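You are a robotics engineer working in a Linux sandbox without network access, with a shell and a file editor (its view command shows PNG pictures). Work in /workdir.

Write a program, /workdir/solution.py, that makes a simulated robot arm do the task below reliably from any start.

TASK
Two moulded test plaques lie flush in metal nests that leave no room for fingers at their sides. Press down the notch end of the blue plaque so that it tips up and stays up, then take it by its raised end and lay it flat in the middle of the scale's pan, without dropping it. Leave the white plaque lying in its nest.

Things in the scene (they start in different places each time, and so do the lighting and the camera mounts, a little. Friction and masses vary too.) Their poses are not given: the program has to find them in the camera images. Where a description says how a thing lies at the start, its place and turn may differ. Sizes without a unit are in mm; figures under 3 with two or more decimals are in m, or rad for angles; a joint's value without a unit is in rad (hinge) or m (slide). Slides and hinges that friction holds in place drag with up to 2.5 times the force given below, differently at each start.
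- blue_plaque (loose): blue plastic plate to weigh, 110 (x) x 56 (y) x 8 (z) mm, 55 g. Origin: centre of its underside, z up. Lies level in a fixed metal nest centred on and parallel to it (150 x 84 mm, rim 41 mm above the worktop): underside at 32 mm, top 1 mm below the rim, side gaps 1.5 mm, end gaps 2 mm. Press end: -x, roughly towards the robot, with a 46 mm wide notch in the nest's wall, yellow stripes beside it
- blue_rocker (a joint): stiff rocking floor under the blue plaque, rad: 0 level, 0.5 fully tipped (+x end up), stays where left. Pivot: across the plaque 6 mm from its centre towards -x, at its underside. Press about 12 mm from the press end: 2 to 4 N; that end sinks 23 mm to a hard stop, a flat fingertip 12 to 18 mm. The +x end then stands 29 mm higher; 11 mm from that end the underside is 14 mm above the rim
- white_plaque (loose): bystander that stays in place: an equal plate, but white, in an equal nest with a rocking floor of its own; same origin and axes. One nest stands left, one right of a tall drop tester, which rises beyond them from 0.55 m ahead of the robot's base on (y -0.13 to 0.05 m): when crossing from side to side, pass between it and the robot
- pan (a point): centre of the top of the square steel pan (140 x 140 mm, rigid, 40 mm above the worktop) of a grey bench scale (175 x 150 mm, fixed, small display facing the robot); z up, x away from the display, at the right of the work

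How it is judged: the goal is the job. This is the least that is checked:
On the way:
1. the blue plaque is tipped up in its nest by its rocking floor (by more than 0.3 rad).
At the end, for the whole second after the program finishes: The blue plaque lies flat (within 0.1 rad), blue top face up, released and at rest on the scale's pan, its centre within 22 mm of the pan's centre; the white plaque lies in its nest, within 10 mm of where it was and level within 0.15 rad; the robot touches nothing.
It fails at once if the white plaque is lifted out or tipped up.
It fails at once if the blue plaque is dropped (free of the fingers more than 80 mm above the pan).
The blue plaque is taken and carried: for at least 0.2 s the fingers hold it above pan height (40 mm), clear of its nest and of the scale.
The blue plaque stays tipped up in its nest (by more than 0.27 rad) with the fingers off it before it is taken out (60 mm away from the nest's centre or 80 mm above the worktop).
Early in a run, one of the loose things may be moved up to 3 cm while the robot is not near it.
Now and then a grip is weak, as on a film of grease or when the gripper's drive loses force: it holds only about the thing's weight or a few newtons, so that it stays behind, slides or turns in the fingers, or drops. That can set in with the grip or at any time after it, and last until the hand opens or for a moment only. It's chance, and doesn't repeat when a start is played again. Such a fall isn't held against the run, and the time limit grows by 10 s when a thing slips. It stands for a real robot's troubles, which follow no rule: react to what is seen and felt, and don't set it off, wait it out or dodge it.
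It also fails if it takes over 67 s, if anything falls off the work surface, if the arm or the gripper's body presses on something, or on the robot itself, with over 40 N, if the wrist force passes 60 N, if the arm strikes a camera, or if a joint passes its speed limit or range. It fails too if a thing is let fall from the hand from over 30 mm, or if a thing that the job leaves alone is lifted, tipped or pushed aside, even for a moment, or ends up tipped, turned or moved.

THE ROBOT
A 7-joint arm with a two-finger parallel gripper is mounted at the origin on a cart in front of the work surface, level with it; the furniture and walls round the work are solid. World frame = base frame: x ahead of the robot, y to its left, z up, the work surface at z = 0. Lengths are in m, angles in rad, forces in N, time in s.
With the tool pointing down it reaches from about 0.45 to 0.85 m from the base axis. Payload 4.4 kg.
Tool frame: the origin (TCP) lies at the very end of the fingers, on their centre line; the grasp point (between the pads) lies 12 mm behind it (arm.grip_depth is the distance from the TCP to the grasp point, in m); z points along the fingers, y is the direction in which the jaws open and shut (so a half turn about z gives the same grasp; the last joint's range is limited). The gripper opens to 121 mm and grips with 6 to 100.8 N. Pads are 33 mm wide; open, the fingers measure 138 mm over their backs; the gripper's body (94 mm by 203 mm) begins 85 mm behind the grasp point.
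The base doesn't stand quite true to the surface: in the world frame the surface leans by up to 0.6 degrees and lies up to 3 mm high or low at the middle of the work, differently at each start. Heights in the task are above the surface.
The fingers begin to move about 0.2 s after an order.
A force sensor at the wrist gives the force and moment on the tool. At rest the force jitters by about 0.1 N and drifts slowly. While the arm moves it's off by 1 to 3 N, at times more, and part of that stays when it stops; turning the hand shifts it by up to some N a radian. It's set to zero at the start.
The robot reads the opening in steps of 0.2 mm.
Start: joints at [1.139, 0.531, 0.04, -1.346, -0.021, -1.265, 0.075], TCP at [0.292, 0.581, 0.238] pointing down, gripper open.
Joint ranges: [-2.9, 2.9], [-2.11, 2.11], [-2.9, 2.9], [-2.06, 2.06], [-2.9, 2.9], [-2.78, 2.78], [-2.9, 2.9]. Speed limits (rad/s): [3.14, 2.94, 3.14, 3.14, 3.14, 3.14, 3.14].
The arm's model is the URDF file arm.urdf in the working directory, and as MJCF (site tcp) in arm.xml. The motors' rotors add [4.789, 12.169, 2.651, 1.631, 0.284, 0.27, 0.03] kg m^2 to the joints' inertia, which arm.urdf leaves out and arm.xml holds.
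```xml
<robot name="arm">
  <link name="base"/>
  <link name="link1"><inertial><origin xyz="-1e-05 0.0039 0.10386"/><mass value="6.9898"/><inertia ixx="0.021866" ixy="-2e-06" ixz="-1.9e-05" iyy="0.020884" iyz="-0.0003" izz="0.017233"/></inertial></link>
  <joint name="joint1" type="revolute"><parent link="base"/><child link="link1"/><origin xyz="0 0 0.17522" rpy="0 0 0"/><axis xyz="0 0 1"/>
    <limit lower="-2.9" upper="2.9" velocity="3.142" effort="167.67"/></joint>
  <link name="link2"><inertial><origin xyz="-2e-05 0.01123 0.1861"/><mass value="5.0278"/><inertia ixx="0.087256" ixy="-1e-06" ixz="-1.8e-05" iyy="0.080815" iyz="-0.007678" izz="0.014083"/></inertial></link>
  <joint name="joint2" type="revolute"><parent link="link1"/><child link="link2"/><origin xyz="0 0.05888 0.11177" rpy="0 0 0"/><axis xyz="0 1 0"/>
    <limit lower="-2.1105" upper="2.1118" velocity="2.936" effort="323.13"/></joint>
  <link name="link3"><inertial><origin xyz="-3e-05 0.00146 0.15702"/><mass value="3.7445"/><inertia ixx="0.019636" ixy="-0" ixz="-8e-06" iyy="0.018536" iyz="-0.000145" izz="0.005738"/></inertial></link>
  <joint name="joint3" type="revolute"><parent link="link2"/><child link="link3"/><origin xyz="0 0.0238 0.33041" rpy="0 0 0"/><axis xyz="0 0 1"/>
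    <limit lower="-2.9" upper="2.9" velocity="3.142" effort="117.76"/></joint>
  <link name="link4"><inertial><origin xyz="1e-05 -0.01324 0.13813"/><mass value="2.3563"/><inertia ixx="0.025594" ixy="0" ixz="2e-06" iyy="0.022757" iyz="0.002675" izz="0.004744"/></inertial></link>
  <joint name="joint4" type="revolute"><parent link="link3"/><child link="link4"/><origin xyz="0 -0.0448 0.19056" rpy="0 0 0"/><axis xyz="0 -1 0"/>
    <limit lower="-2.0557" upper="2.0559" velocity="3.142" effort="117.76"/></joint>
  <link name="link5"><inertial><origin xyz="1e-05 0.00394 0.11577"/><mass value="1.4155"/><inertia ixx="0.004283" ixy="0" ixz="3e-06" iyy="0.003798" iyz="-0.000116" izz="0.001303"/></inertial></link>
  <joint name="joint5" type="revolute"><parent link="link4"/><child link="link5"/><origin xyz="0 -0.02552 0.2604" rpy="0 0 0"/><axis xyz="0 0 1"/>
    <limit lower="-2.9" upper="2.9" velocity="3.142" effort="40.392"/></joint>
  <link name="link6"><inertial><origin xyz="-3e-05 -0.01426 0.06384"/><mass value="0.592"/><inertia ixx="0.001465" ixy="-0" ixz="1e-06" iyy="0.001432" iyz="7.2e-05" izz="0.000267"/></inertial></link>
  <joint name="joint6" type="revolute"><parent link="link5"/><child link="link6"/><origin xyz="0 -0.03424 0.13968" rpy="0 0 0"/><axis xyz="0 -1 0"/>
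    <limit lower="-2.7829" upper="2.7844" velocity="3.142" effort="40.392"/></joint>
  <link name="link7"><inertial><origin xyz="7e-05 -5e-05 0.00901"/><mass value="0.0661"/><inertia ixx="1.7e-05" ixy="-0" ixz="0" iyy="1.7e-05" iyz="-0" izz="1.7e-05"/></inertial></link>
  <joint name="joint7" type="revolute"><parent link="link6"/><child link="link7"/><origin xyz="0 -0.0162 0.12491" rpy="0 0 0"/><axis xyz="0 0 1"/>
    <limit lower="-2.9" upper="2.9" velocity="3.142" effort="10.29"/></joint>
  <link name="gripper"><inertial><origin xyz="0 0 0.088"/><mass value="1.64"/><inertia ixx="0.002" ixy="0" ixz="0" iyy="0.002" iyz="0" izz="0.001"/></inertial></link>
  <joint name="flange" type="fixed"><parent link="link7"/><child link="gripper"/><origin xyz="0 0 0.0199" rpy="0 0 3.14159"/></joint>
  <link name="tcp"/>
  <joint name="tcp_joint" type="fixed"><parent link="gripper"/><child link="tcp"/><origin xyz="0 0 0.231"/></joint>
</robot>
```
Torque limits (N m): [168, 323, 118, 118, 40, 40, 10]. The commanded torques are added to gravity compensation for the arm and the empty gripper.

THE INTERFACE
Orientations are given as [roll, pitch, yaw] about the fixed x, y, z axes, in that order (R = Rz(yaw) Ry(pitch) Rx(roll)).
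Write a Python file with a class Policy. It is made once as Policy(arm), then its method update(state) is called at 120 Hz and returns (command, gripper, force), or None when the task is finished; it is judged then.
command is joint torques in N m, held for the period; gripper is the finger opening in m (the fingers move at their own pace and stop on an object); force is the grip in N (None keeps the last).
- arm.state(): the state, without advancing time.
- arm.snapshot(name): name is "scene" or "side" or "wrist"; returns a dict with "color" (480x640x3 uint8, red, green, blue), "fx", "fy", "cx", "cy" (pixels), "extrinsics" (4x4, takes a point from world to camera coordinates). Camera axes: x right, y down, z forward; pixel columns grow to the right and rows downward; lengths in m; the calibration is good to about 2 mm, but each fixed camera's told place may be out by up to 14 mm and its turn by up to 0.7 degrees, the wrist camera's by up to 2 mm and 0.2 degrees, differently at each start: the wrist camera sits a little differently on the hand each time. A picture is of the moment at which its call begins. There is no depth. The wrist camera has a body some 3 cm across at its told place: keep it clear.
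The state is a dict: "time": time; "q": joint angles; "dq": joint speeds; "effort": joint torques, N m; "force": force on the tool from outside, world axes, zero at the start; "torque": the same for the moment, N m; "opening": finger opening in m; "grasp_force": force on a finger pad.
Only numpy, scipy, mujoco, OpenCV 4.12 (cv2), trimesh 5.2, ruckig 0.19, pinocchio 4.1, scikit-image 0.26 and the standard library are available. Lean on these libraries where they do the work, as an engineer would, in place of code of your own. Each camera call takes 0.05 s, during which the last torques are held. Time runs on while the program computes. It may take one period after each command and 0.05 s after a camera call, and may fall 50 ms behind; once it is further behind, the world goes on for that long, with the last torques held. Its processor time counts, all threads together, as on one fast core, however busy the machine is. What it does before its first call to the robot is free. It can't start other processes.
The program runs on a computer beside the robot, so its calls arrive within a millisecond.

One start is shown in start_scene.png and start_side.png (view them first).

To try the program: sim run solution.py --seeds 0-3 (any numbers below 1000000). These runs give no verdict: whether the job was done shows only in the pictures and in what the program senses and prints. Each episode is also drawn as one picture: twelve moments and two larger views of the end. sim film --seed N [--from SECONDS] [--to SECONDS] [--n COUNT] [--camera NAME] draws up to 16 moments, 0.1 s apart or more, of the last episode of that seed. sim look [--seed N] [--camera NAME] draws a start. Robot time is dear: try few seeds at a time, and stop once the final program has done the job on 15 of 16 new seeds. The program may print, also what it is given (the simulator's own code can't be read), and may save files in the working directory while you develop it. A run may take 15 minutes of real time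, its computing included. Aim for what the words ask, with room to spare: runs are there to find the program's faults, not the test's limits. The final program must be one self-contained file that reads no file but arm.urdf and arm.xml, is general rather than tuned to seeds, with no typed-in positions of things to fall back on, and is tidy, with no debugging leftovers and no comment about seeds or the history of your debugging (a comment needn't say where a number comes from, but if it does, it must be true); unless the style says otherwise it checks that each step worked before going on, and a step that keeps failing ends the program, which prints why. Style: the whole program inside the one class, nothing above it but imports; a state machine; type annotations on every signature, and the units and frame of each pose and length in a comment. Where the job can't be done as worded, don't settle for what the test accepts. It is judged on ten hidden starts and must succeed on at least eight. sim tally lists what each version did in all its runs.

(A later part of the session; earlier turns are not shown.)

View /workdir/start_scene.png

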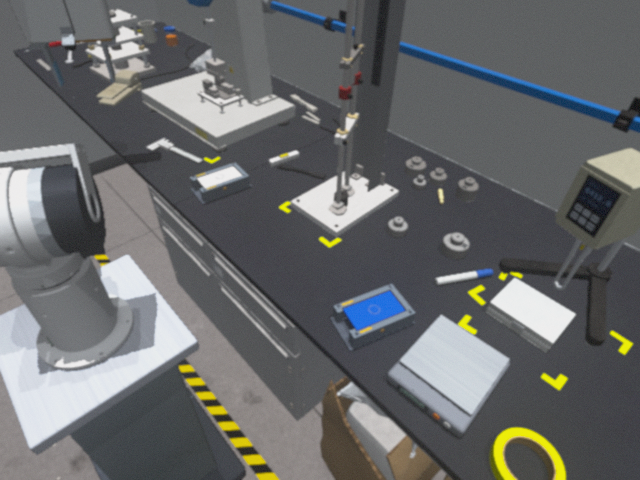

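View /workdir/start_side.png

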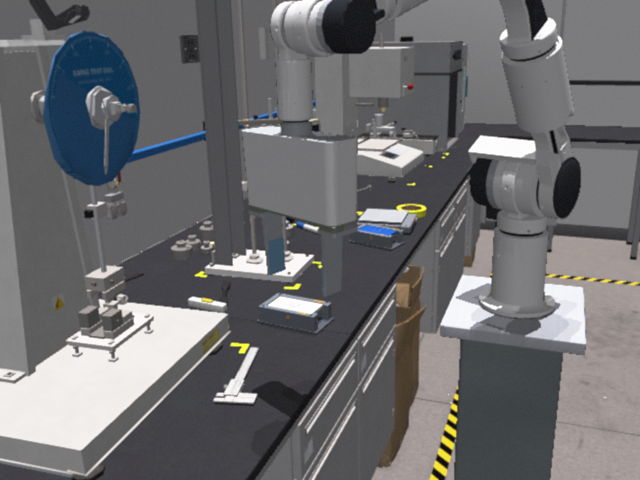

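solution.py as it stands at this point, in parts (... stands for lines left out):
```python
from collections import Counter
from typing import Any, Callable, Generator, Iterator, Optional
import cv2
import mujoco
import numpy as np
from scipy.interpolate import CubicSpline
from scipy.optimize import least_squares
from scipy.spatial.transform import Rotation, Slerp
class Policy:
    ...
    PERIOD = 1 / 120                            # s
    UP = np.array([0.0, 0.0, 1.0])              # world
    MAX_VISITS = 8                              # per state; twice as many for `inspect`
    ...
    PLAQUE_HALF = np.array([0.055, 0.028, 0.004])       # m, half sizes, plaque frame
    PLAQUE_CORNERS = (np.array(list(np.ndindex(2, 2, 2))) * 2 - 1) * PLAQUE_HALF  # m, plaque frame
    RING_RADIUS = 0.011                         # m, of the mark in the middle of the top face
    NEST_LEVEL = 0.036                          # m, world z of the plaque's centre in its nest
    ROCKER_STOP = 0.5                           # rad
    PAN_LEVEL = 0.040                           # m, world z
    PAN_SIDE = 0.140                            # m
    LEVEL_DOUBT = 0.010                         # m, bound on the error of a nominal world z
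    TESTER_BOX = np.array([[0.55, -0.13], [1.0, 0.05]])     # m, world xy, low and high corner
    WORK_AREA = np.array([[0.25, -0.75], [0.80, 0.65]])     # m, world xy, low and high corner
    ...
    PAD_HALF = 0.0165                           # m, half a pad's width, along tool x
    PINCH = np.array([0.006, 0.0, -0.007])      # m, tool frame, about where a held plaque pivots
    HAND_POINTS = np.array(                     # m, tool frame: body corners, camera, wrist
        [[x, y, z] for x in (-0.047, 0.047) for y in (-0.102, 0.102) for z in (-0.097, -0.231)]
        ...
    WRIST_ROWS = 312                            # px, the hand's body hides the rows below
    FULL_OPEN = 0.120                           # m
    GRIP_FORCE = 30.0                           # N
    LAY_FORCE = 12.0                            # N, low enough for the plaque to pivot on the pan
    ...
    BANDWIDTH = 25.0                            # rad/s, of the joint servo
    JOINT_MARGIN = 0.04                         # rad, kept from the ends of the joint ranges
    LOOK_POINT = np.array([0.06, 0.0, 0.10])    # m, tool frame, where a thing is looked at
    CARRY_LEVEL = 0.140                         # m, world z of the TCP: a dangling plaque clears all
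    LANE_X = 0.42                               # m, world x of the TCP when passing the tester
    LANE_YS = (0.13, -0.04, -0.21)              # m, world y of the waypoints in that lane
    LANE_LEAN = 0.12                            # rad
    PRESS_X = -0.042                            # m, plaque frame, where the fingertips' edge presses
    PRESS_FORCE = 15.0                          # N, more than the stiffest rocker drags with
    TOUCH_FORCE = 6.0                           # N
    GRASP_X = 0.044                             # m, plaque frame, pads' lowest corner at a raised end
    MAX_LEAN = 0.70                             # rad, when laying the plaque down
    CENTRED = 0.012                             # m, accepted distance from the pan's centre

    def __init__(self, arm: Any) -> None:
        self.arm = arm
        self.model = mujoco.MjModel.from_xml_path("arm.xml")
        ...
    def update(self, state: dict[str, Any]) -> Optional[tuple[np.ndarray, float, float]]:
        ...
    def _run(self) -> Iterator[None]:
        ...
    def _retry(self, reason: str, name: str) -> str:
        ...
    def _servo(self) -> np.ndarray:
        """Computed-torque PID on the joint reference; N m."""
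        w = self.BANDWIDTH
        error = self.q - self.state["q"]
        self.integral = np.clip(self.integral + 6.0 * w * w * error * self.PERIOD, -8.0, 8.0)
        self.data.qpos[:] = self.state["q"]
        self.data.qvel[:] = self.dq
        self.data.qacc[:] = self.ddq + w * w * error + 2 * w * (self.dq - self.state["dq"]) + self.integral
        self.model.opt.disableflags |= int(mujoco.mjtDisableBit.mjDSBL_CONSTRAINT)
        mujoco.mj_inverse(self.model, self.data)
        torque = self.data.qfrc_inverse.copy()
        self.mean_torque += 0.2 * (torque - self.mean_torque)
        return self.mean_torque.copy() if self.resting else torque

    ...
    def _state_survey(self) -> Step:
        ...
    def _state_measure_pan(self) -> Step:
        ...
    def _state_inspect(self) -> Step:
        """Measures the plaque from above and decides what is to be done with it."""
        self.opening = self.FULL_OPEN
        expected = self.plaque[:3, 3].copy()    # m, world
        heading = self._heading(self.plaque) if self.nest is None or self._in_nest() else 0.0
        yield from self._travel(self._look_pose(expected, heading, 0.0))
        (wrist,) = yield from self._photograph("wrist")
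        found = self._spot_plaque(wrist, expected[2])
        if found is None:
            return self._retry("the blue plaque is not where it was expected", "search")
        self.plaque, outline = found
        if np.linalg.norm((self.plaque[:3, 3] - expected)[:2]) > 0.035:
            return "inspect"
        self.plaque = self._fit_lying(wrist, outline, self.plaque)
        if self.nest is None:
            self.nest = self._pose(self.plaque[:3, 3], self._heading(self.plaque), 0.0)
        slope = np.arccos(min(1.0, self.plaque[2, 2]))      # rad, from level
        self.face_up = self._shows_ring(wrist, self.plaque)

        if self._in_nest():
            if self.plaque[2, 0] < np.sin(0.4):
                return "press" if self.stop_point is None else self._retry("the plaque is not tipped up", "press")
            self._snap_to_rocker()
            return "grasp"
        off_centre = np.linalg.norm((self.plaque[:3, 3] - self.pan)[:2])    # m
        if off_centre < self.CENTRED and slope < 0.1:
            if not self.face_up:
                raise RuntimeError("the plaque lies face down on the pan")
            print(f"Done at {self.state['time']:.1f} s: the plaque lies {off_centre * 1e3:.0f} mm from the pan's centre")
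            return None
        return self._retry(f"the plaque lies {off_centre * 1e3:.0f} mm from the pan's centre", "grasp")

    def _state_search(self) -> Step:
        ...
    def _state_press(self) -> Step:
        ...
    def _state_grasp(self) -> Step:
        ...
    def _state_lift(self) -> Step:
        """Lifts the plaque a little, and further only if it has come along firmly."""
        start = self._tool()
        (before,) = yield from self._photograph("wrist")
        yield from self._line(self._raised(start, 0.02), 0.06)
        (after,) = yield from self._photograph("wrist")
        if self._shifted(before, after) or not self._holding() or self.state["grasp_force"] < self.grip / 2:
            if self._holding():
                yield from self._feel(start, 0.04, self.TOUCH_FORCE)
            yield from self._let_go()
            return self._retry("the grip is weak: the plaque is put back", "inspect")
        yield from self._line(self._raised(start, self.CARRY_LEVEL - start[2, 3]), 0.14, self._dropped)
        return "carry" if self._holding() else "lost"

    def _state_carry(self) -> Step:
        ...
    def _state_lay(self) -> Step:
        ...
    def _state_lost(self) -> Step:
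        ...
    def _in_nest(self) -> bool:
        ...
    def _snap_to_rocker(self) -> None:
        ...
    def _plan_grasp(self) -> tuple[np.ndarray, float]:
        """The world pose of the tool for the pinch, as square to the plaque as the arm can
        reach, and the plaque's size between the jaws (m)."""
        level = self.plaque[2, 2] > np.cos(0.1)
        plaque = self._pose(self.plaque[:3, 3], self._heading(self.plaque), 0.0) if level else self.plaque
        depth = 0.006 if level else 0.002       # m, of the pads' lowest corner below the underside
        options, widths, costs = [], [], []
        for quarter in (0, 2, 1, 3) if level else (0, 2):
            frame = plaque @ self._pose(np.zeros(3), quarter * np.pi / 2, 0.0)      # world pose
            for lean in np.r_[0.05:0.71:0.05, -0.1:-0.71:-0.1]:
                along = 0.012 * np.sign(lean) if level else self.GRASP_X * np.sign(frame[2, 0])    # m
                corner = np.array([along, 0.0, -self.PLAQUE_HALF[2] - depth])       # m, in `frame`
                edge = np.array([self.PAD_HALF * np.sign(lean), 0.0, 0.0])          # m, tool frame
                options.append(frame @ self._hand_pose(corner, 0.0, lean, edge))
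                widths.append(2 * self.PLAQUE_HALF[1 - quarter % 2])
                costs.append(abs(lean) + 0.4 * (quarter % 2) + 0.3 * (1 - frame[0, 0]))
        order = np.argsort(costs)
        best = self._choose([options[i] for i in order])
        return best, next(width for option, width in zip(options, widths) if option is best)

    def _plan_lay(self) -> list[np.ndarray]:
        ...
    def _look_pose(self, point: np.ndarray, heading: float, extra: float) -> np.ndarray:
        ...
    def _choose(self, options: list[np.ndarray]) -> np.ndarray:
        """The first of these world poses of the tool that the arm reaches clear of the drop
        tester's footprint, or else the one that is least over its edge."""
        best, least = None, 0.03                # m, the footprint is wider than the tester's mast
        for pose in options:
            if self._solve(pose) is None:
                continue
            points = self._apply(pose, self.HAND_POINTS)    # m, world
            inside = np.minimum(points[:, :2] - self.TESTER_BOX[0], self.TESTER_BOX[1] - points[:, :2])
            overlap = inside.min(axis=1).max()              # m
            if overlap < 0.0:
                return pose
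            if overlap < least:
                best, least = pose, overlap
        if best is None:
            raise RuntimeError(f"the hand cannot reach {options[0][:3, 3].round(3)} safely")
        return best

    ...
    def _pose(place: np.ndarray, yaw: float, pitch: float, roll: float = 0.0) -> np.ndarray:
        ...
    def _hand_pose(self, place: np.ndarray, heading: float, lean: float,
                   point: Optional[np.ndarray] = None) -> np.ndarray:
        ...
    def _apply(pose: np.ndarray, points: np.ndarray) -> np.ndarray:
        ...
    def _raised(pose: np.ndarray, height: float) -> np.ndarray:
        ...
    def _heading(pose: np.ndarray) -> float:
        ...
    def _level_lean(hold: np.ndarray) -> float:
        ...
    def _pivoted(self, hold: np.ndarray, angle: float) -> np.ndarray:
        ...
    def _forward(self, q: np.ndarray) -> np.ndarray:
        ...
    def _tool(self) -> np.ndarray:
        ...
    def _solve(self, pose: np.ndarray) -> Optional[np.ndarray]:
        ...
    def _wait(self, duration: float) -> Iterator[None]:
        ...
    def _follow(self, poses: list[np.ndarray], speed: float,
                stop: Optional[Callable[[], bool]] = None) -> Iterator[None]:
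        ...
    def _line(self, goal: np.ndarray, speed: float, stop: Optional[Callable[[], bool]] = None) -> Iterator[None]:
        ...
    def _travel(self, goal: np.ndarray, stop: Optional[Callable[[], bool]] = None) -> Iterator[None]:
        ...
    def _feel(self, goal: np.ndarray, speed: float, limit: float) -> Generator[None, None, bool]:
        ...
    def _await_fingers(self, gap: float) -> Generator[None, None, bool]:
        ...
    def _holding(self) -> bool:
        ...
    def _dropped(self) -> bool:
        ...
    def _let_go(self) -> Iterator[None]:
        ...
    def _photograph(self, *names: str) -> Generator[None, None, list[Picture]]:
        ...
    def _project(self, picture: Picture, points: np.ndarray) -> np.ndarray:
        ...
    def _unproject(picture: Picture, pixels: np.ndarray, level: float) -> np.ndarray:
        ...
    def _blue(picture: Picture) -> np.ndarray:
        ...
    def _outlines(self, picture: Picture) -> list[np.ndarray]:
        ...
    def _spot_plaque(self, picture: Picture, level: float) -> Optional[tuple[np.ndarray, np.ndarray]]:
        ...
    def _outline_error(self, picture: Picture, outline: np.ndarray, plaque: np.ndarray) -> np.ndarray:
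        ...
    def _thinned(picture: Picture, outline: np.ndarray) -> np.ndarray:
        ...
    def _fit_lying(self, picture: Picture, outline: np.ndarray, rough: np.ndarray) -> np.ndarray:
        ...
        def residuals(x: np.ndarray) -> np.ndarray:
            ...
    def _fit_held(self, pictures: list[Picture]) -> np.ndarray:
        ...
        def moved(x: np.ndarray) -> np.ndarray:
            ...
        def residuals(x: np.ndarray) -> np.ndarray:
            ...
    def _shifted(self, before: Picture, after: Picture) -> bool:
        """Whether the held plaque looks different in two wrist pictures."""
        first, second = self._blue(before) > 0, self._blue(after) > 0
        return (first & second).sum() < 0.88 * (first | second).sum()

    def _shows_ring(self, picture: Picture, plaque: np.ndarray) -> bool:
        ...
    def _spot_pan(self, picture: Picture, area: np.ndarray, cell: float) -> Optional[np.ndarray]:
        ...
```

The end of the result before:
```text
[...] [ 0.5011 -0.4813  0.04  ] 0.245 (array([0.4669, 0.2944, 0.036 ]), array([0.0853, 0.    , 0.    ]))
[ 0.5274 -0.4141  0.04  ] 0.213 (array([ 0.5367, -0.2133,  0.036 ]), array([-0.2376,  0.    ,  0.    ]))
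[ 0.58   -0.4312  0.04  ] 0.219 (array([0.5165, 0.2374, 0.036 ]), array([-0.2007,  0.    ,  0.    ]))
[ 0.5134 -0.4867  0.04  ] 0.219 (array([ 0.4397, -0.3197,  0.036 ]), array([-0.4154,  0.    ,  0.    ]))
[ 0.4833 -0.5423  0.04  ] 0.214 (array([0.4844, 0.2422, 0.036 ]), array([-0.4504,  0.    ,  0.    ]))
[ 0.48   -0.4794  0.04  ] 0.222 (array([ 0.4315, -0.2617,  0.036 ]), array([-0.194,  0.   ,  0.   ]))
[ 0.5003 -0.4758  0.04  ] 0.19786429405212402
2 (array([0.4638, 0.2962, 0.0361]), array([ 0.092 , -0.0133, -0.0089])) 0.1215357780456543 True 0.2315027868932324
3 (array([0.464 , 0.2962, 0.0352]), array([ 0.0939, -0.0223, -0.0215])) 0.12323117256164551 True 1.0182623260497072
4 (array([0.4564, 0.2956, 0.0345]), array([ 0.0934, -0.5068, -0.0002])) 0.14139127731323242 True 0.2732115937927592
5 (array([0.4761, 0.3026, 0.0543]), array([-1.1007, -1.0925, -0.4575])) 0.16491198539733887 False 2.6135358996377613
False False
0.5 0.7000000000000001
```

```bash
cd /workdir; python - <<'E'
s=open('solution.py').read()
s=s.replace('''        if np.linalg.norm((self.plaque[:3, 3] - expected)[:2]) > 0.035:
            return "inspect"
        self.plaque = self._fit_lying(wrist, outline, self.plaque)
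''','''        if np.linalg.norm((self.plaque[:3, 3] - expected)[:2]) > 0.035:
            return self._retry("the blue plaque is off the middle of the view", "inspect")
        fitted = self._fit_lying(wrist, outline, self.plaque)
        if np.median(np.abs(self._outline_error(wrist, outline, fitted))) > 1.5:
            return self._retry("the blue patch does not have the plaque's shape", "inspect")
        self.plaque = fitted
''')
s=s.replace('''        yield from self._line(self._raised(start, 0.02), 0.06)
        (after,)''','''        clear = self._raised(start, 0.02)       # world pose, also a little off the nest's end wall
        clear[:2, 3] += 0.006 * self.plaque[2, 0] * self.plaque[:2, 0]
        yield from self._line(clear, 0.06)
        (after,)''')
s=s.replace("self._line(self._raised(start, self.CARRY_LEVEL - start[2, 3]), 0.14","self._line(self._raised(clear, self.CARRY_LEVEL - clear[2, 3]), 0.14")
s=s.replace('''        self.model.opt.disableflags |= int(mujoco.mjtDisableBit.mjDSBL_CONSTRAINT)
''','')
open('solution.py','w').write(s)
E
cat > t2.py <<'E'
import numpy as np,time
from solution import Policy
np.set_printoptions(precision=3,suppress=True,linewidth=170)
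P=Policy(None);rg=np.random.default_rng(0)
lean=lambda T:np.arcsin(-T[2,0])
for i in range(30):
    sd=rg.choice([-1,1]);c=np.array([rg.uniform(.42,.54),sd*rg.uniform(.2,.32),.036]);y=rg.uniform(-.5,.5)
    if np.hypot(*c[:2])<.48: continue
    P.pan=np.array([rg.uniform(.43,.59),rg.uniform(-.55,-.4),.04])
    try:
        t=time.time();P.nest=P._pose(c,y,0);L=P._look_pose(c,y,0);P._look_pose(P.pan,0,.04)
        e=np.array([.0165,0,0]);spot=P._apply(P.nest,np.array([-.042,0,.004]))
        B=P._choose([P._hand_pose(spot-.028*P.UP,y,l,e) for l in (.15,.22,.3,.38)])
        P.plaque=P.nest@P._pose(np.array([-.007,0,0]),0,-.5)
        G,w=P._plan_grasp();P.in_hand=np.linalg.inv(G)@P.plaque;path=P._plan_lay()
        print(c[:2],round(y,2),'look %.2f press %.2f grasp %.2f z %.3f'%(lean(L),lean(B),lean(G),G[2,3]),'lay',len(path),round(lean(path[-1]),2),P.pan[:2],P._solve(path[-1]),P._solve(P._raised(path[-1],.095)) is not None,round(time.time()-t,2))
    except RuntimeError as ex: print(c,y,ex)
E
python t2.py
cat > devtail.py <<'E'

import pickle, os
_Base = Policy
class Policy(_Base):
    def __init__(s, arm):
        super().__init__(arm); s.log=[]; s.pics=[]; s.ev=[]
        for n in [n for n in dir(s) if n.startswith('_state_')]:
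            def wrap(f, n=n):
                def g():
                    s.ev.append((s.state['time'], n[7:])); return (yield from f())
                return g
            setattr(s, n, wrap(getattr(s, n)))
    def _photograph(s, *names):
        p = yield from super()._photograph(*names)
        s.pics.append((s.state['time'], s.ev[-1][1], dict(zip(names, p)), s._tool())); return p
    def _fit_lying(s, *a):
        F = super()._fit_lying(*a)
        print('   fit %.1f' % s.state['time'], F[:3,3].round(4), Rotation.from_matrix(F[:3,:3]).as_euler('ZYX').round(3), s._shows_ring(a[0],F)); return F
    def _snap_to_rocker(s):
        a=s.plaque.copy(); super()._snap_to_rocker(); print('   snap mm', ((s.plaque-a)[:3,3]*1e3).round(1))
    def _fit_held(s, p):
        G = super()._fit_held(p)
        print('   held lean %.3f -> %.3f' % (s._level_lean(s.in_hand), s._level_lean(G)), ((G-s.in_hand)[:3,3]*1e3).round(1)); return G
    def _shifted(s,a,b):
        f,g=s._blue(a)>0,s._blue(b)>0; print('   iou %.3f'%((f&g).sum()/max(1,(f|g).sum()))); return super()._shifted(a,b)
    def _feel(s,goal,speed,limit):
        r=yield from super()._feel(goal,speed,limit); print('   feel',s.ev[-1][1],r,'%.1f mm above goal'%((s._tool()-goal)[2,3]*1e3)); return r
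    def update(s, st):
        r = super().update(st)
        s.log.append(np.r_[st['time'], st['q'], s.q, st['force'], st['torque'], st['opening'], st['grasp_force'], s.grip, s._tool()[:3,3]])
        if r is None:
            f=f'/workdir/data/r{len(os.listdir("/workdir/data")):03d}.pkl'
            print('  ', f[-8:], ' '.join('%s@%.1f' % (n, t) for t, n in s.ev))
            L=np.array(s.log); w=(abs(L[:,21]-.056)<.002)&(L[:,22]<6)&(L[:,22]>.2)
            if w.sum()>12: print('   weak force', L[w,0][[0,-1]].round(1), w.sum(), np.median(L[w,22]).round(2))
            pickle.dump((L, s.pics, s.ev), open(f, 'wb'))
        return r
E
cat solution.py devtail.py > dev.py
```

```text
[0.452 0.205] -0.48 look 0.10 press 0.15 grasp -0.05 z 0.051 lay 1 0.45 [ 0.56  -0.413] [-0.342  0.937  0.    -1.236 -0.413 -1.231 -0.865] True 0.04
[0.493 0.288] 0.04 look 0.10 press 0.15 grasp -0.25 z 0.048 lay 1 0.25 [ 0.58  -0.428] [-0.431  0.903  0.    -1.226 -0.252 -1.13  -1.024] True 0.03
[0.523 0.204] 0.23 look 0.10 press 0.15 grasp -0.20 z 0.049 lay 1 0.3 [ 0.458 -0.421] [-0.484  0.764  0.    -1.551 -0.318 -0.992 -0.894] True 0.04
[ 0.485 -0.236] -0.08 look 0.10 press 0.15 grasp -0.20 z 0.049 lay 1 0.3 [ 0.435 -0.531] [-0.649  0.862  0.    -1.334 -0.302 -1.1   -0.955] True 0.02
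[ 0.498 -0.274] -0.12 look 0.10 press 0.15 grasp -0.30 z 0.047 lay 1 0.2 [ 0.59  -0.403] [-0.415  0.877  0.    -1.267 -0.208 -1.086 -1.06 ] True 0.01
[0.502 0.278] 0.19 look 0.10 press 0.15 grasp -0.25 z 0.048 lay 1 0.25 [ 0.492 -0.53 ] [-0.618  0.908  0.    -1.215 -0.251 -1.136 -1.026] True 0.02
[0.483 0.237] -0.01 look 0.10 press 0.15 grasp -0.15 z 0.049 lay 1 0.35 [ 0.572 -0.41 ] [-0.37   0.91   0.    -1.249 -0.338 -1.169 -0.936] True 0.02
[0.463 0.269] -0.18 look 0.10 press 0.15 grasp -0.15 z 0.049 lay 1 0.35 [ 0.525 -0.499] [-0.515  0.946  0.    -1.168 -0.334 -1.209 -0.957] True 0.02
[0.527 0.227] 0.12 look 0.10 press 0.15 grasp -0.25 z 0.048 lay 1 0.25 [ 0.443 -0.425] [-0.527  0.737  0.    -1.59  -0.277 -0.945 -0.935] True 0.02
[ 0.514 -0.229] 0.38 look 0.10 press 0.15 grasp -0.45 z 0.045 lay 1 0.05 [ 0.439 -0.5  ] [-0.726  0.765  0.    -1.477 -0.059 -0.917 -1.191] True 0.01
[0.474 0.296] -0.27 look 0.10 press 0.15 grasp -0.25 z 0.048 lay 1 0.25 [ 0.438 -0.489] [-0.617  0.8    0.    -1.453 -0.266 -1.014 -0.971] True 0.01
[ 0.444 -0.211] 0.08 look 0.10 press 0.22 grasp -0.05 z 0.051 lay 1 0.45 [ 0.478 -0.449] [-0.445  0.872  0.    -1.382 -0.421 -1.161 -0.817] True 0.02
[0.533 0.244] -0.39 look 0.10 press 0.15 grasp -0.30 z 0.047 lay 1 0.2 [ 0.531 -0.411] [-0.463  0.807  0.    -1.42  -0.217 -1.007 -1.029] True 0.01
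[ 0.473 -0.315] -0.0 look 0.10 press 0.15 grasp -0.40 z 0.045 lay 1 0.1 [ 0.498 -0.457] [-0.596  0.791  0.    -1.431 -0.114 -0.959 -1.136] True 0.01
[ 0.534 -0.255] 0.26 look 0.10 press 0.15 grasp -0.45 z 0.045 lay 1 0.05 [ 0.51  -0.471] [-0.628  0.809  0.    -1.382 -0.057 -0.968 -1.199] True 0.01
[0.514 0.25 ] 0.23 look 0.10 press 0.15 grasp -0.25 z 0.048 lay 1 0.25 [ 0.544 -0.41 ] [-0.43   0.838  0.    -1.37  -0.26  -1.056 -0.991] True 0.02
[ 0.507 -0.311] 0.47 look 0.10 press 0.15 grasp -0.45 z 0.045 lay 1 0.05 [ 0.432 -0.42 ] [-0.636  0.675  0.    -1.671 -0.064 -0.815 -1.17 ] True 0.01
[ 0.538 -0.315] -0.35 look 0.10 press 0.15 grasp -0.45 z 0.045 lay 1 0.05 [ 0.586 -0.417] [-0.504  0.85   0.    -1.294 -0.056 -1.015 -1.206] True 0.01
[ 0.478 -0.228] 0.3 look 0.10 press 0.15 grasp -0.25 z 0.048 lay 1 0.25 [ 0.578 -0.51 ] [-0.531  1.     0.    -1.013 -0.242 -1.24  -1.066] True 0.01
[0.485 0.253] 0.43 look 0.10 press 0.15 grasp -0.20 z 0.049 lay 1 0.3 [ 0.436 -0.44 ] [-0.53   0.761  0.    -1.557 -0.319 -0.989 -0.892] True 0.02
[ 0.423 -0.286] -0.48 look 0.10 press 0.15 grasp -0.10 z 0.050 lay 1 0.4 [ 0.551 -0.473] [-0.445  0.97   0.    -1.138 -0.372 -1.25  -0.929] True 0.02
[0.531 0.208] 0.34 look 0.10 press 0.15 grasp -0.25 z 0.048 lay 1 0.25 [ 0.441 -0.498] [-0.626  0.813  0.    -1.425 -0.264 -1.029 -0.978] True 0.02
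[ 0.536 -0.267] -0.24 look 0.10 press 0.15 grasp -0.40 z 0.045 lay 1 0.1 [ 0.469 -0.417] [-0.57   0.718  0.    -1.588 -0.121 -0.876 -1.113] True 0.01
[ 0.447 -0.215] -0.21 look 0.10 press 0.22 grasp -0.05 z 0.051 lay 1 0.45 [ 0.524 -0.467] [-0.436  0.947  0.    -1.214 -0.412 -1.241 -0.872] True 0.02
[0.487 0.235] -0.09 look 0.10 press 0.15 grasp -0.15 z 0.049 lay 1 0.35 [ 0.561 -0.456] [-0.437  0.943  0.    -1.175 -0.334 -1.205 -0.955] True 0.02
[0.535 0.244] 0.05 look 0.10 press 0.15 grasp -0.25 z 0.048 lay 1 0.25 [ 0.525 -0.423] [-0.46   0.826  0.    -1.395 -0.262 -1.044 -0.986] True 0.02
[0.469 0.309] -0.46 look 0.10 press 0.15 grasp -0.30 z 0.047 lay 1 0.2 [ 0.562 -0.488] [-0.537  0.931  0.    -1.15  -0.202 -1.147 -1.081] True 0.01
[ 0.52  -0.201] -0.13 look -0.00 press 0.15 grasp 0.20 z 0.055 lay 2 0.7 [ 0.443 -0.452] [-0.387  0.959  0.    -1.346 -0.565 -1.338 -0.665] True 0.07
[0.504 0.313] -0.37 look 0.10 press 0.15 grasp -0.40 z 0.045 lay 1 0.1 [ 0.568 -0.541] [-0.634  0.984  0.    -1.011 -0.102 -1.183 -1.183] True 0.01
[ 0.466 -0.252] -0.01 look 0.10 press 0.15 grasp -0.20 z 0.049 lay 1 0.3 [ 0.586 -0.434] [-0.413  0.936  0.    -1.171 -0.292 -1.182 -0.995] True 0.02
```

```bash
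cd /workdir; python - <<'E'
s=open('solution.py').read()
s=s.replace('''            for lean in np.r_[0.05:0.71:0.05, -0.1:-0.71:-0.1]:
                along = 0.012 * np.sign(lean) if level else self.GRASP_X * np.sign(frame[2, 0])    # m
''','''            rise = np.arcsin(frame[2, 0])
            for lean in np.r_[0.05:0.71:0.05, -0.05:-0.71:-0.05]:       # rad, from the plaque's normal
                if not level and lean * np.sign(rise) < max(0.0, abs(rise) - 0.21):
                    continue                    # the pads' rear corner would come down on the rim
                along = np.sign(lean) * (0.012 if level else self.GRASP_X)          # m
''')
s=s.replace("GRASP_X = 0.044","GRASP_X = 0.046")
s=s.replace('''clear of the drop
        tester's footprint, or else the one that is least over its edge."""
        best, least = None, 0.03                # m, the footprint is wider than the tester's mast''','''at most over the rim of
        the drop tester's footprint, or else the one that is least far over it."""
        best, least = None, 0.04                # m, the footprint is wider than the tester's mast''')
s=s.replace("if overlap < 0.0:","if overlap < 0.01:")
open('solution.py','w').write(s)
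E
python t2.py | cut -c1-90 | tail -12; cat solution.py devtail.py > dev.py; sim run dev.py --seeds 2-3
```

```text
[ 0.478 -0.228] 0.3 look 0.10 press 0.15 grasp -0.20 z 0.050 lay 1 0.3 [ 0.578 -0.51 ] [-0
[0.485 0.253] 0.43 look 0.10 press 0.15 grasp -0.20 z 0.050 lay 1 0.3 [ 0.436 -0.44 ] [-0.
[ 0.423 -0.286] -0.48 look 0.10 press 0.15 grasp -0.10 z 0.051 lay 1 0.4 [ 0.551 -0.473] [
[0.531 0.208] 0.34 look 0.10 press 0.15 grasp -0.20 z 0.050 lay 1 0.3 [ 0.441 -0.498] [-0.
[ 0.536 -0.267] -0.24 look 0.10 press 0.15 grasp -0.20 z 0.050 lay 1 0.3 [ 0.469 -0.417] [
[ 0.447 -0.215] -0.21 look 0.10 press 0.22 grasp -0.05 z 0.052 lay 1 0.45 [ 0.524 -0.467] 
[0.487 0.235] -0.09 look 0.10 press 0.15 grasp -0.15 z 0.050 lay 1 0.35 [ 0.561 -0.456] [-
[0.535 0.244] 0.05 look 0.10 press 0.15 grasp -0.20 z 0.050 lay 1 0.3 [ 0.525 -0.423] [-0.
[0.469 0.309] -0.46 look 0.10 press 0.15 grasp -0.20 z 0.050 lay 1 0.3 [ 0.562 -0.488] [-0
[ 0.52  -0.201] -0.13 look 0.10 press 0.15 grasp 0.20 z 0.056 lay 2 0.7 [ 0.443 -0.452] [-
[0.504 0.313] -0.37 look 0.10 press 0.15 grasp -0.20 z 0.050 lay 1 0.3 [ 0.568 -0.541] [-0
[ 0.466 -0.252] -0.01 look 0.10 press 0.15 grasp -0.20 z 0.050 lay 1 0.3 [ 0.586 -0.434] [
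seed 2: ran (18.45 s, 0.1 s of it while the program computed)
  peaks (forces smoothed over 0.04 s; joint_speed as a share of its limit): {'wrist_N': 12.49, 'joint_speed': 0.48}
  printed:
       fit 5.0 [ 0.5108 -0.2411  0.0346] [-0.228 -0.051  0.027] True
       feel press True 7.3 mm above goal
       fit 8.6 [ 0.5036 -0.2398  0.0333] [-0.23  -0.523  0.004] True
       snap mm [ 0.4 -0.1 -0.8]
       feel grasp False -0.3 mm above goal
       iou 0.988
       held lean 0.299 -> 0.221 [-1.3  0.  -3.9]
       feel lay True 7.1 mm above goal
       fit 17.0 [ 0.5079 -0.4425  0.0378] [ 0.631  0.006 -0.01 ] True
    Done at 17.0 s: the plaque lies 1 mm from the pan's centre
       r004.pkl survey@0.0 measure_pan@0.1 inspect@4.0 press@5.0 inspect@8.1 grasp@8.6 lift@11.0 carry@12.4 lay@13.5 inspect@16.4
seed 3: ran (21.87 s)
  peaks (forces smoothed over 0.04 s; joint_speed as a share of its limit): {'wrist_N': 13.15, 'joint_speed': 0.45}
  printed:
       fit 6.7 [0.48   0.2489 0.0346] [-0.123 -0.027 -0.001] True
       feel press True 7.3 mm above goal
       fit 10.3 [0.4726 0.2496 0.0328] [-0.126 -0.521  0.003] True
       snap mm [ 0. -0. -0.]
       feel grasp False -0.3 mm above goal
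       iou 0.986
       held lean 0.349 -> 0.288 [-1.2  0.  -5.1]
       feel lay True 7.7 mm above goal
       fit 20.5 [ 0.5834 -0.4158  0.0402] [ 0.732 -0.002 -0.013] True
    Done at 20.5 s: the plaque lies 2 mm from the pan's centre
       r005.pkl survey@0.0 measure_pan@0.1 inspect@4.0 press@6.7 inspect@9.8 grasp@10.3 lift@12.7 carry@14.1 lay@17.0 inspect@19.8
seed 2 drawn, picture: /workdir/pics/film_6_2.png
seed 3 drawn, picture: /workdir/pics/film_6_3.png
2 run
```

View /workdir/pics/film_6_3.png

```bash
cd /workdir; cat > show.py <<'E'
import pickle,sys,numpy as np,cv2
L,pics,ev=pickle.load(open(f'data/{sys.argv[1]}.pkl','rb'))
o=[]
for t,n,d,T in pics:
    for k,p in d.items():
        im=p['color'][...,::-1].copy(); im=im[:340] if k=='wrist' else im[140:]
        cv2.putText(im,f'{t:.1f} {n} {k}',(5,20),0,.7,(0,0,255),2);o.append(im)
o=o[int(sys.argv[2]) if len(sys.argv)>2 else 0:][:15]
while len(o)%3:o.append(o[0]*0)
cv2.imwrite('m.png',np.vstack([np.hstack(o[i:i+3]) for i in range(0,len(o),3)]))
E
python show.py r005; sim film --seed 3 --from 17.6 --to 19.6 --n 12 --camera scene
```

View /workdir/m.png

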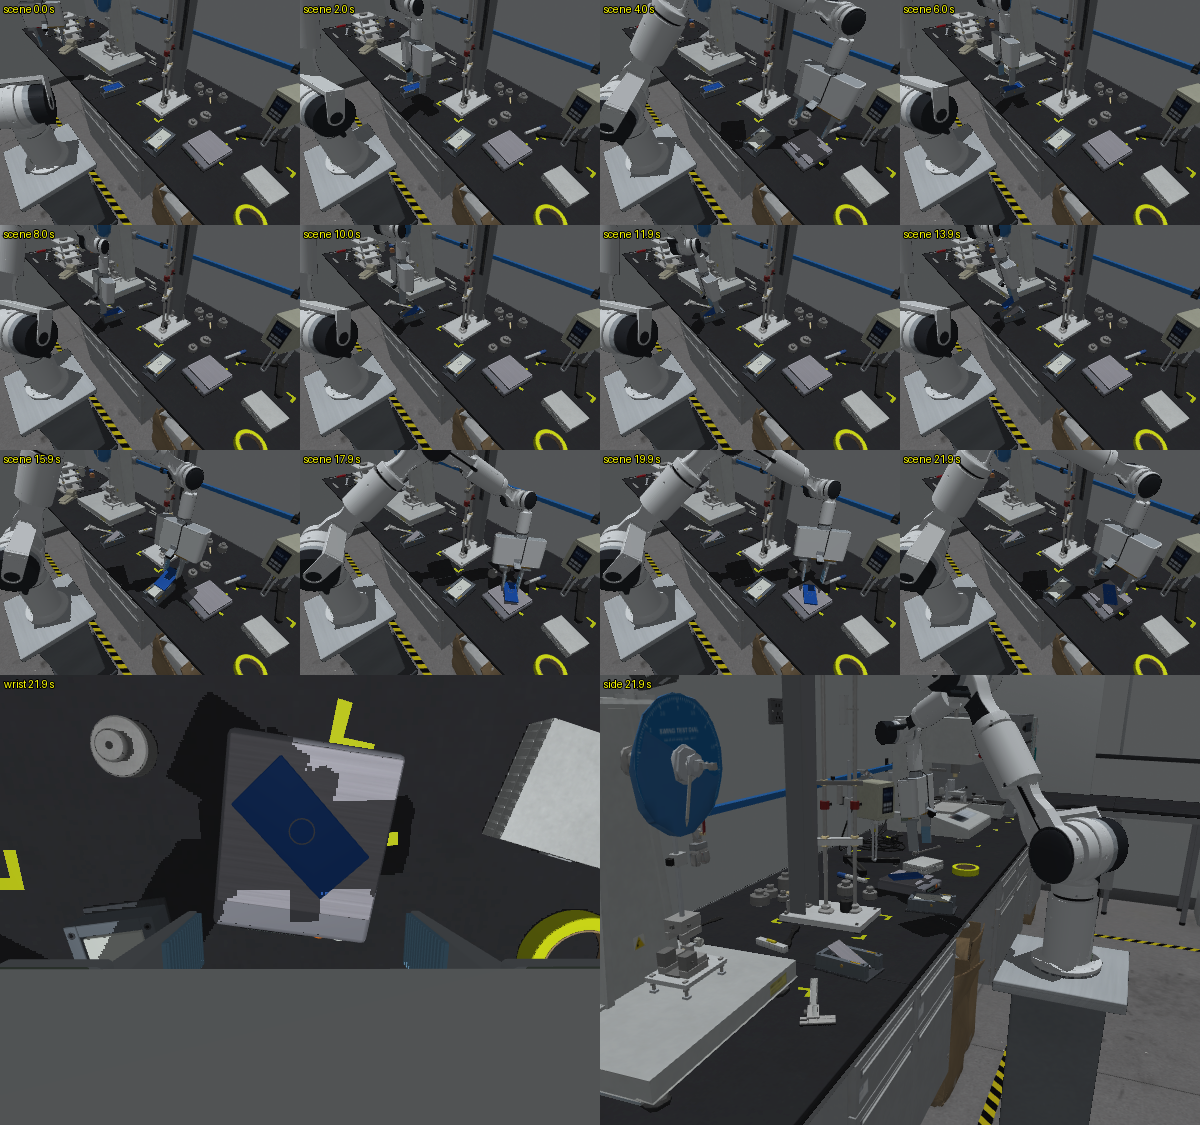

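```text
picture: /workdir/pics/part_0_3.png
```

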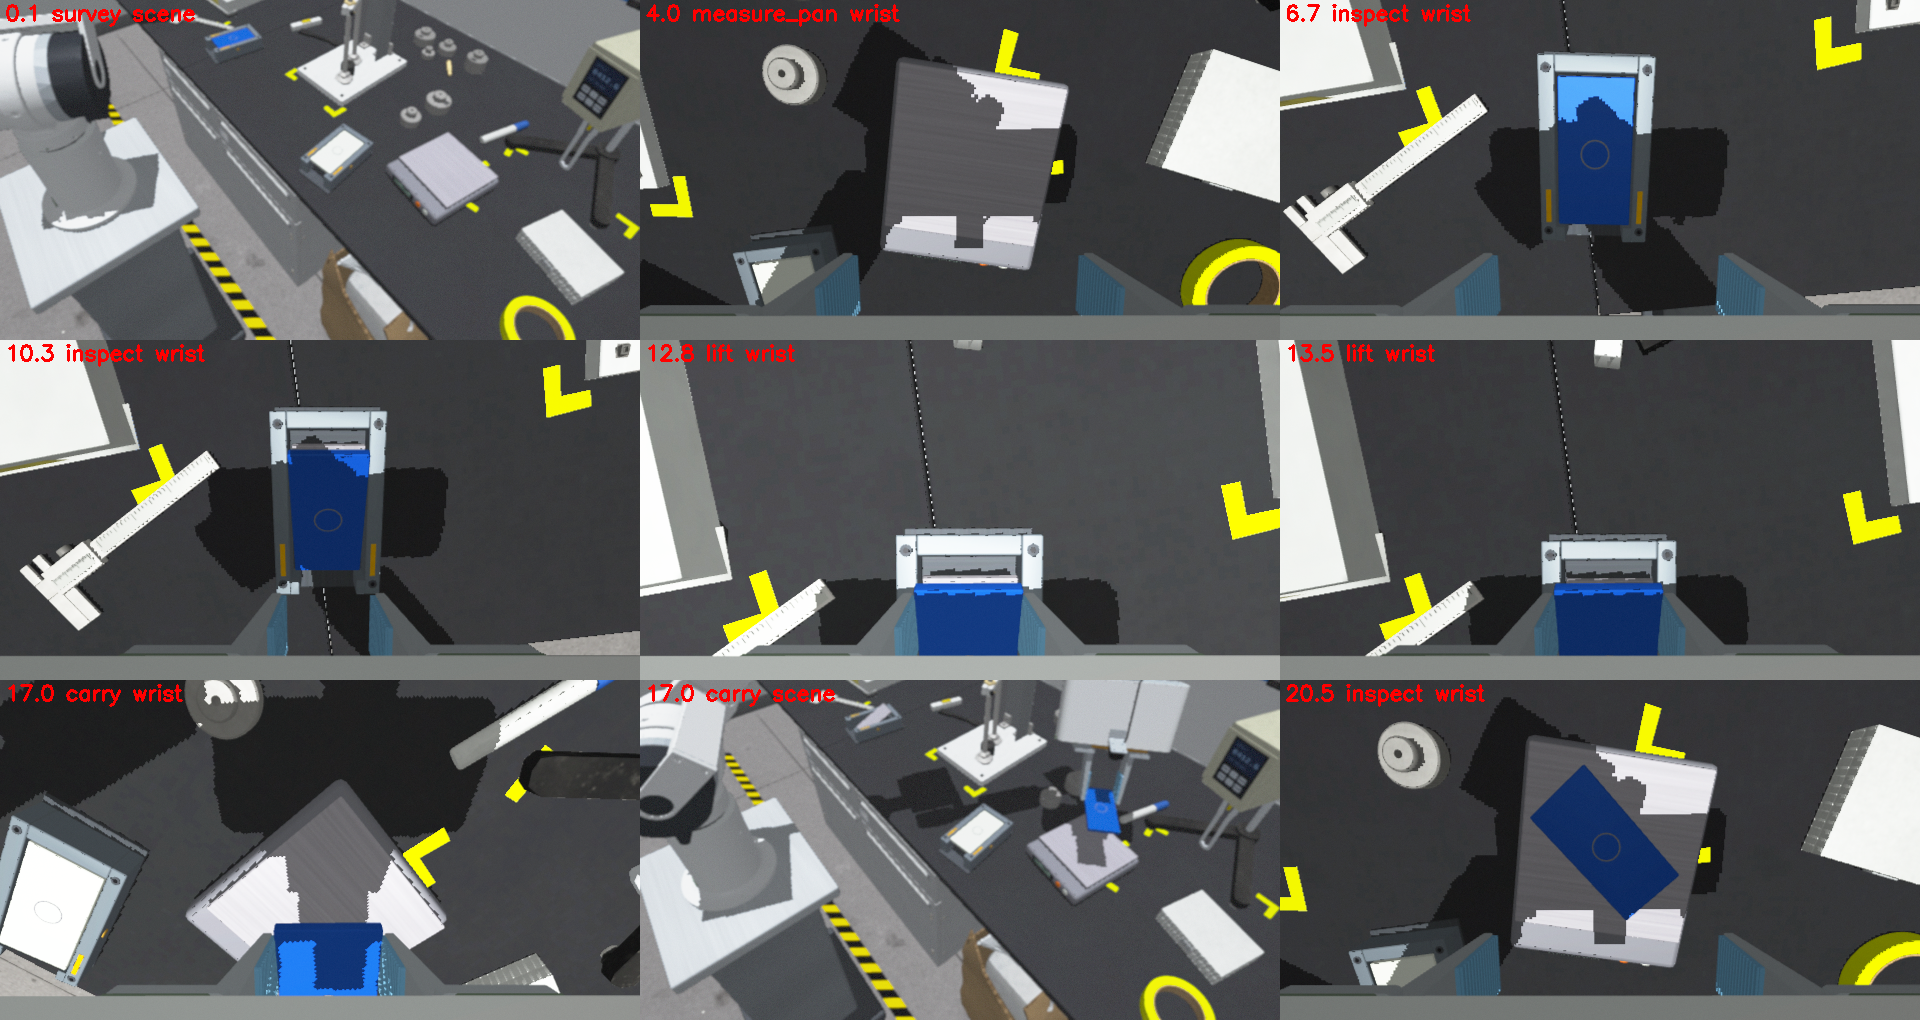

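```bash
cd /workdir; python - <<'E'
s=open('solution.py').read()
s=s.replace("< 0.88 * (first","< 0.95 * (first")
s=s.replace('''        heading = self._heading(self.plaque) if self.nest is None or self._in_nest() else 0.0
        yield from self._travel(self._look_pose(expected, heading, 0.0))''','''        heading = self._heading(self.plaque) if self.nest is None or self._in_nest() else 0.0
        yield from self._travel(self._look_pose(expected, heading, 0.0))''')
open('solution.py','w').write(s)
E
cat solution.py devtail.py > dev.py; sim run dev.py --seeds 4-11 | grep -v drawn
```

```text
seed 4: ran (17.92 s)
  peaks (forces smoothed over 0.04 s; joint_speed as a share of its limit): {'wrist_N': 12.38, 'joint_speed': 0.48}
  printed:
       fit 5.2 [ 0.4275 -0.3354  0.0382] [-0.414 -0.024 -0.014] True
       feel press True 10.1 mm above goal
       fit 8.6 [ 0.4206 -0.3325  0.0365] [-0.41  -0.519 -0.004] True
       snap mm [-0.8  0.4  1.7]
       feel grasp False -0.3 mm above goal
       iou 0.998
       held lean 0.299 -> 0.234 [ 0.4  0.  -2.1]
       feel lay True 12.9 mm above goal
       fit 16.6 [ 0.5051 -0.5014  0.0423] [ 0.569  0.023 -0.008] True
    Done at 16.6 s: the plaque lies 2 mm from the pan's centre
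       r007.pkl survey@0.0 measure_pan@0.1 inspect@4.2 press@5.2 inspect@8.1 grasp@8.6 lift@11.1 carry@12.4 lay@13.5 inspect@16.0
seed 5: ran (23.57 s)
  peaks (forces smoothed over 0.04 s; joint_speed as a share of its limit): {'wrist_N': 12.09, 'joint_speed': 0.38}
  printed:
       fit 7.7 [0.5154 0.2789 0.0378] [-0.468 -0.019 -0.005] True
       feel press True 10.0 mm above goal
       fit 11.2 [0.509  0.2823 0.0363] [-0.469 -0.516  0.007] True
       snap mm [-0.7  0.4  1.5]
       feel grasp False -0.3 mm above goal
       iou 0.989
       held lean 0.300 -> 0.200 [ 0.2  0.  -7.7]
       feel lay True 5.6 mm above goal
       fit 22.2 [ 0.4854 -0.5296  0.0353] [ 0.522  0.011 -0.02 ] True
    Done at 22.2 s: the plaque lies 2 mm from the pan's centre
       r008.pkl survey@0.0 measure_pan@0.1 inspect@4.3 press@7.7 inspect@10.7 grasp@11.2 lift@13.7 carry@15.0 lay@18.6 inspect@21.6
seed 6: ran (18.04 s)
  peaks (forces smoothed over 0.04 s; joint_speed as a share of its limit): {'wrist_N': 12.62, 'joint_speed': 0.49}
  printed:
       fit 5.2 [ 0.4283 -0.2537  0.0404] [-0.211 -0.017 -0.003] True
       feel press True 6.6 mm above goal
       fit 8.8 [ 0.4208 -0.2523  0.0391] [-0.21  -0.508 -0.003] True
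       snap mm [ 0.7 -0.1 -1.3]
       feel grasp False -0.3 mm above goal
       iou 0.994
       held lean 0.449 -> 0.411 [-1.7  0.  -2.5]
       feel lay True 11.2 mm above goal
       fit 16.7 [ 0.4719 -0.4728  0.0442] [0.567 0.003 0.01 ] True
    Done at 16.7 s: the plaque lies 0 mm from the pan's centre
       r006.pkl survey@0.0 measure_pan@0.1 inspect@4.1 press@5.2 inspect@8.3 grasp@8.8 lift@11.2 carry@12.6 lay@13.5 inspect@16.1
seed 7: ran (21.7 s, 0.11 s of it while the program computed)
  peaks (forces smoothed over 0.04 s; joint_speed as a share of its limit): {'wrist_N': 13.36, 'joint_speed': 0.43}
  printed:
       fit 6.9 [0.4361 0.1698 0.0399] [-0.695 -0.021  0.014] True
       feel press True 7.4 mm above goal
       fit 10.6 [0.4304 0.1746 0.0383] [-0.698 -0.509  0.01 ] True
       snap mm [ 0.1 -0.1 -0.3]
       feel grasp False -0.3 mm above goal
       iou 0.999
       held lean 0.550 -> 0.488 [-1.9  0.  -4.2]
       feel lay True 9.4 mm above goal
       fit 20.4 [ 0.5122 -0.3731  0.0418] [ 0.721 -0.003 -0.011] True
    Done at 20.4 s: the plaque lies 2 mm from the pan's centre
       r009.pkl survey@0.0 measure_pan@0.1 inspect@3.9 press@6.9 inspect@10.0 grasp@10.6 lift@13.0 carry@14.3 lay@17.0 inspect@19.7
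seed 8: ran (5.61 s, 0.11 s of it while the program computed)
  peaks (forces smoothed over 0.04 s; joint_speed as a share of its limit): {'wrist_N': 0.89, 'joint_speed': 0.35}
  printed:
    Giving up at 4.3 s: the wrist camera does not see the pan where the scene camera did
       r010.pkl survey@0.0 measure_pan@0.1
seed 9: ran (21.85 s)
  peaks (forces smoothed over 0.04 s; joint_speed as a share of its limit): {'wrist_N': 11.69, 'joint_speed': 0.37}
  printed:
       fit 7.1 [0.4352 0.2588 0.0349] [ 0.253 -0.03  -0.036] True
       feel press True 8.4 mm above goal
       fit 10.7 [0.4279 0.2571 0.033 ] [ 0.251 -0.517 -0.004] True
       snap mm [-0.2 -0.   0.3]
       feel grasp False -0.3 mm above goal
       iou 0.998
       held lean 0.399 -> 0.340 [-1.4  0.  -2.9]
       feel lay True 10.1 mm above goal
       fit 20.5 [ 0.4409 -0.4973  0.0417] [ 0.503  0.009 -0.014] True
    Done at 20.5 s: the plaque lies 1 mm from the pan's centre
       r011.pkl survey@0.0 measure_pan@0.1 inspect@4.2 press@7.1 inspect@10.2 grasp@10.7 lift@13.1 carry@14.5 lay@17.3 inspect@19.9
seed 10: ran (19.21 s, 0.06 s of it while the program computed)
  peaks (forces smoothed over 0.04 s; joint_speed as a share of its limit): {'wrist_N': 12.97, 'joint_speed': 0.48}
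  printed:
       fit 5.9 [ 0.4239 -0.2337  0.0363] [-0.489 -0.02   0.005] True
       feel press True 9.1 mm above goal
       fit 9.4 [ 0.417  -0.2302  0.0348] [-0.489 -0.508 -0.003] True
       snap mm [-0.4  0.2  0.8]
       feel grasp False -0.3 mm above goal
       iou 0.995
       held lean 0.499 -> 0.483 [ 1.2  0.  -4.8]
       feel lay True 9.6 mm above goal
       fit 17.9 [ 0.4509 -0.55    0.0407] [ 0.471  0.004 -0.023] True
    Done at 17.9 s: the plaque lies 4 mm from the pan's centre
       r012.pkl survey@0.0 measure_pan@0.1 inspect@4.5 press@5.9 inspect@8.9 grasp@9.4 lift@11.8 carry@13.2 lay@14.5 inspect@17.2
seed 11: ran (19.54 s)
  peaks (forces smoothed over 0.04 s; joint_speed as a share of its limit): {'wrist_N': 12.09, 'joint_speed': 0.48}
  printed:
       fit 5.8 [ 0.4122 -0.3228  0.0335] [-0.76  -0.047  0.005] True
       feel press True 6.9 mm above goal
       fit 9.4 [ 0.4069 -0.3177  0.032 ] [-0.754 -0.522 -0.01 ] True
       snap mm [ 0.3 -0.3 -0.8]
       feel grasp False -0.3 mm above goal
       iou 0.998
       held lean 0.399 -> 0.304 [-1.8  0.  -6.4]
       feel lay True 8.2 mm above goal
       fit 18.2 [ 0.453  -0.5526  0.0388] [ 0.462  0.027 -0.019] True
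    Done at 18.2 s: the plaque lies 1 mm from the pan's centre
       r013.pkl survey@0.0 measure_pan@0.1 inspect@4.5 press@5.8 inspect@8.9 grasp@9.4 lift@11.9 carry@13.2 lay@14.8 inspect@17.6
8 run
```

```bash
cd /workdir; python - <<'E'
import pickle,cv2,numpy as np
o=[]
for i in range(4,14):
    L,pics,ev=pickle.load(open(f'data/r{i:03d}.pkl','rb'))
    o.append(pics[1][2]['wrist']['color'][:320,120:520,::-1])
L,pics,ev=pickle.load(open(f'data/r010.pkl','rb'))
o.append(pics[0][2]['scene']['color'][160:,240:,::-1]);o.append(o[0]*0)
cv2.imwrite('m.png',np.vstack([np.hstack(o[i:i+4]) for i in (0,4,8)]))
E
```

View /workdir/m.png

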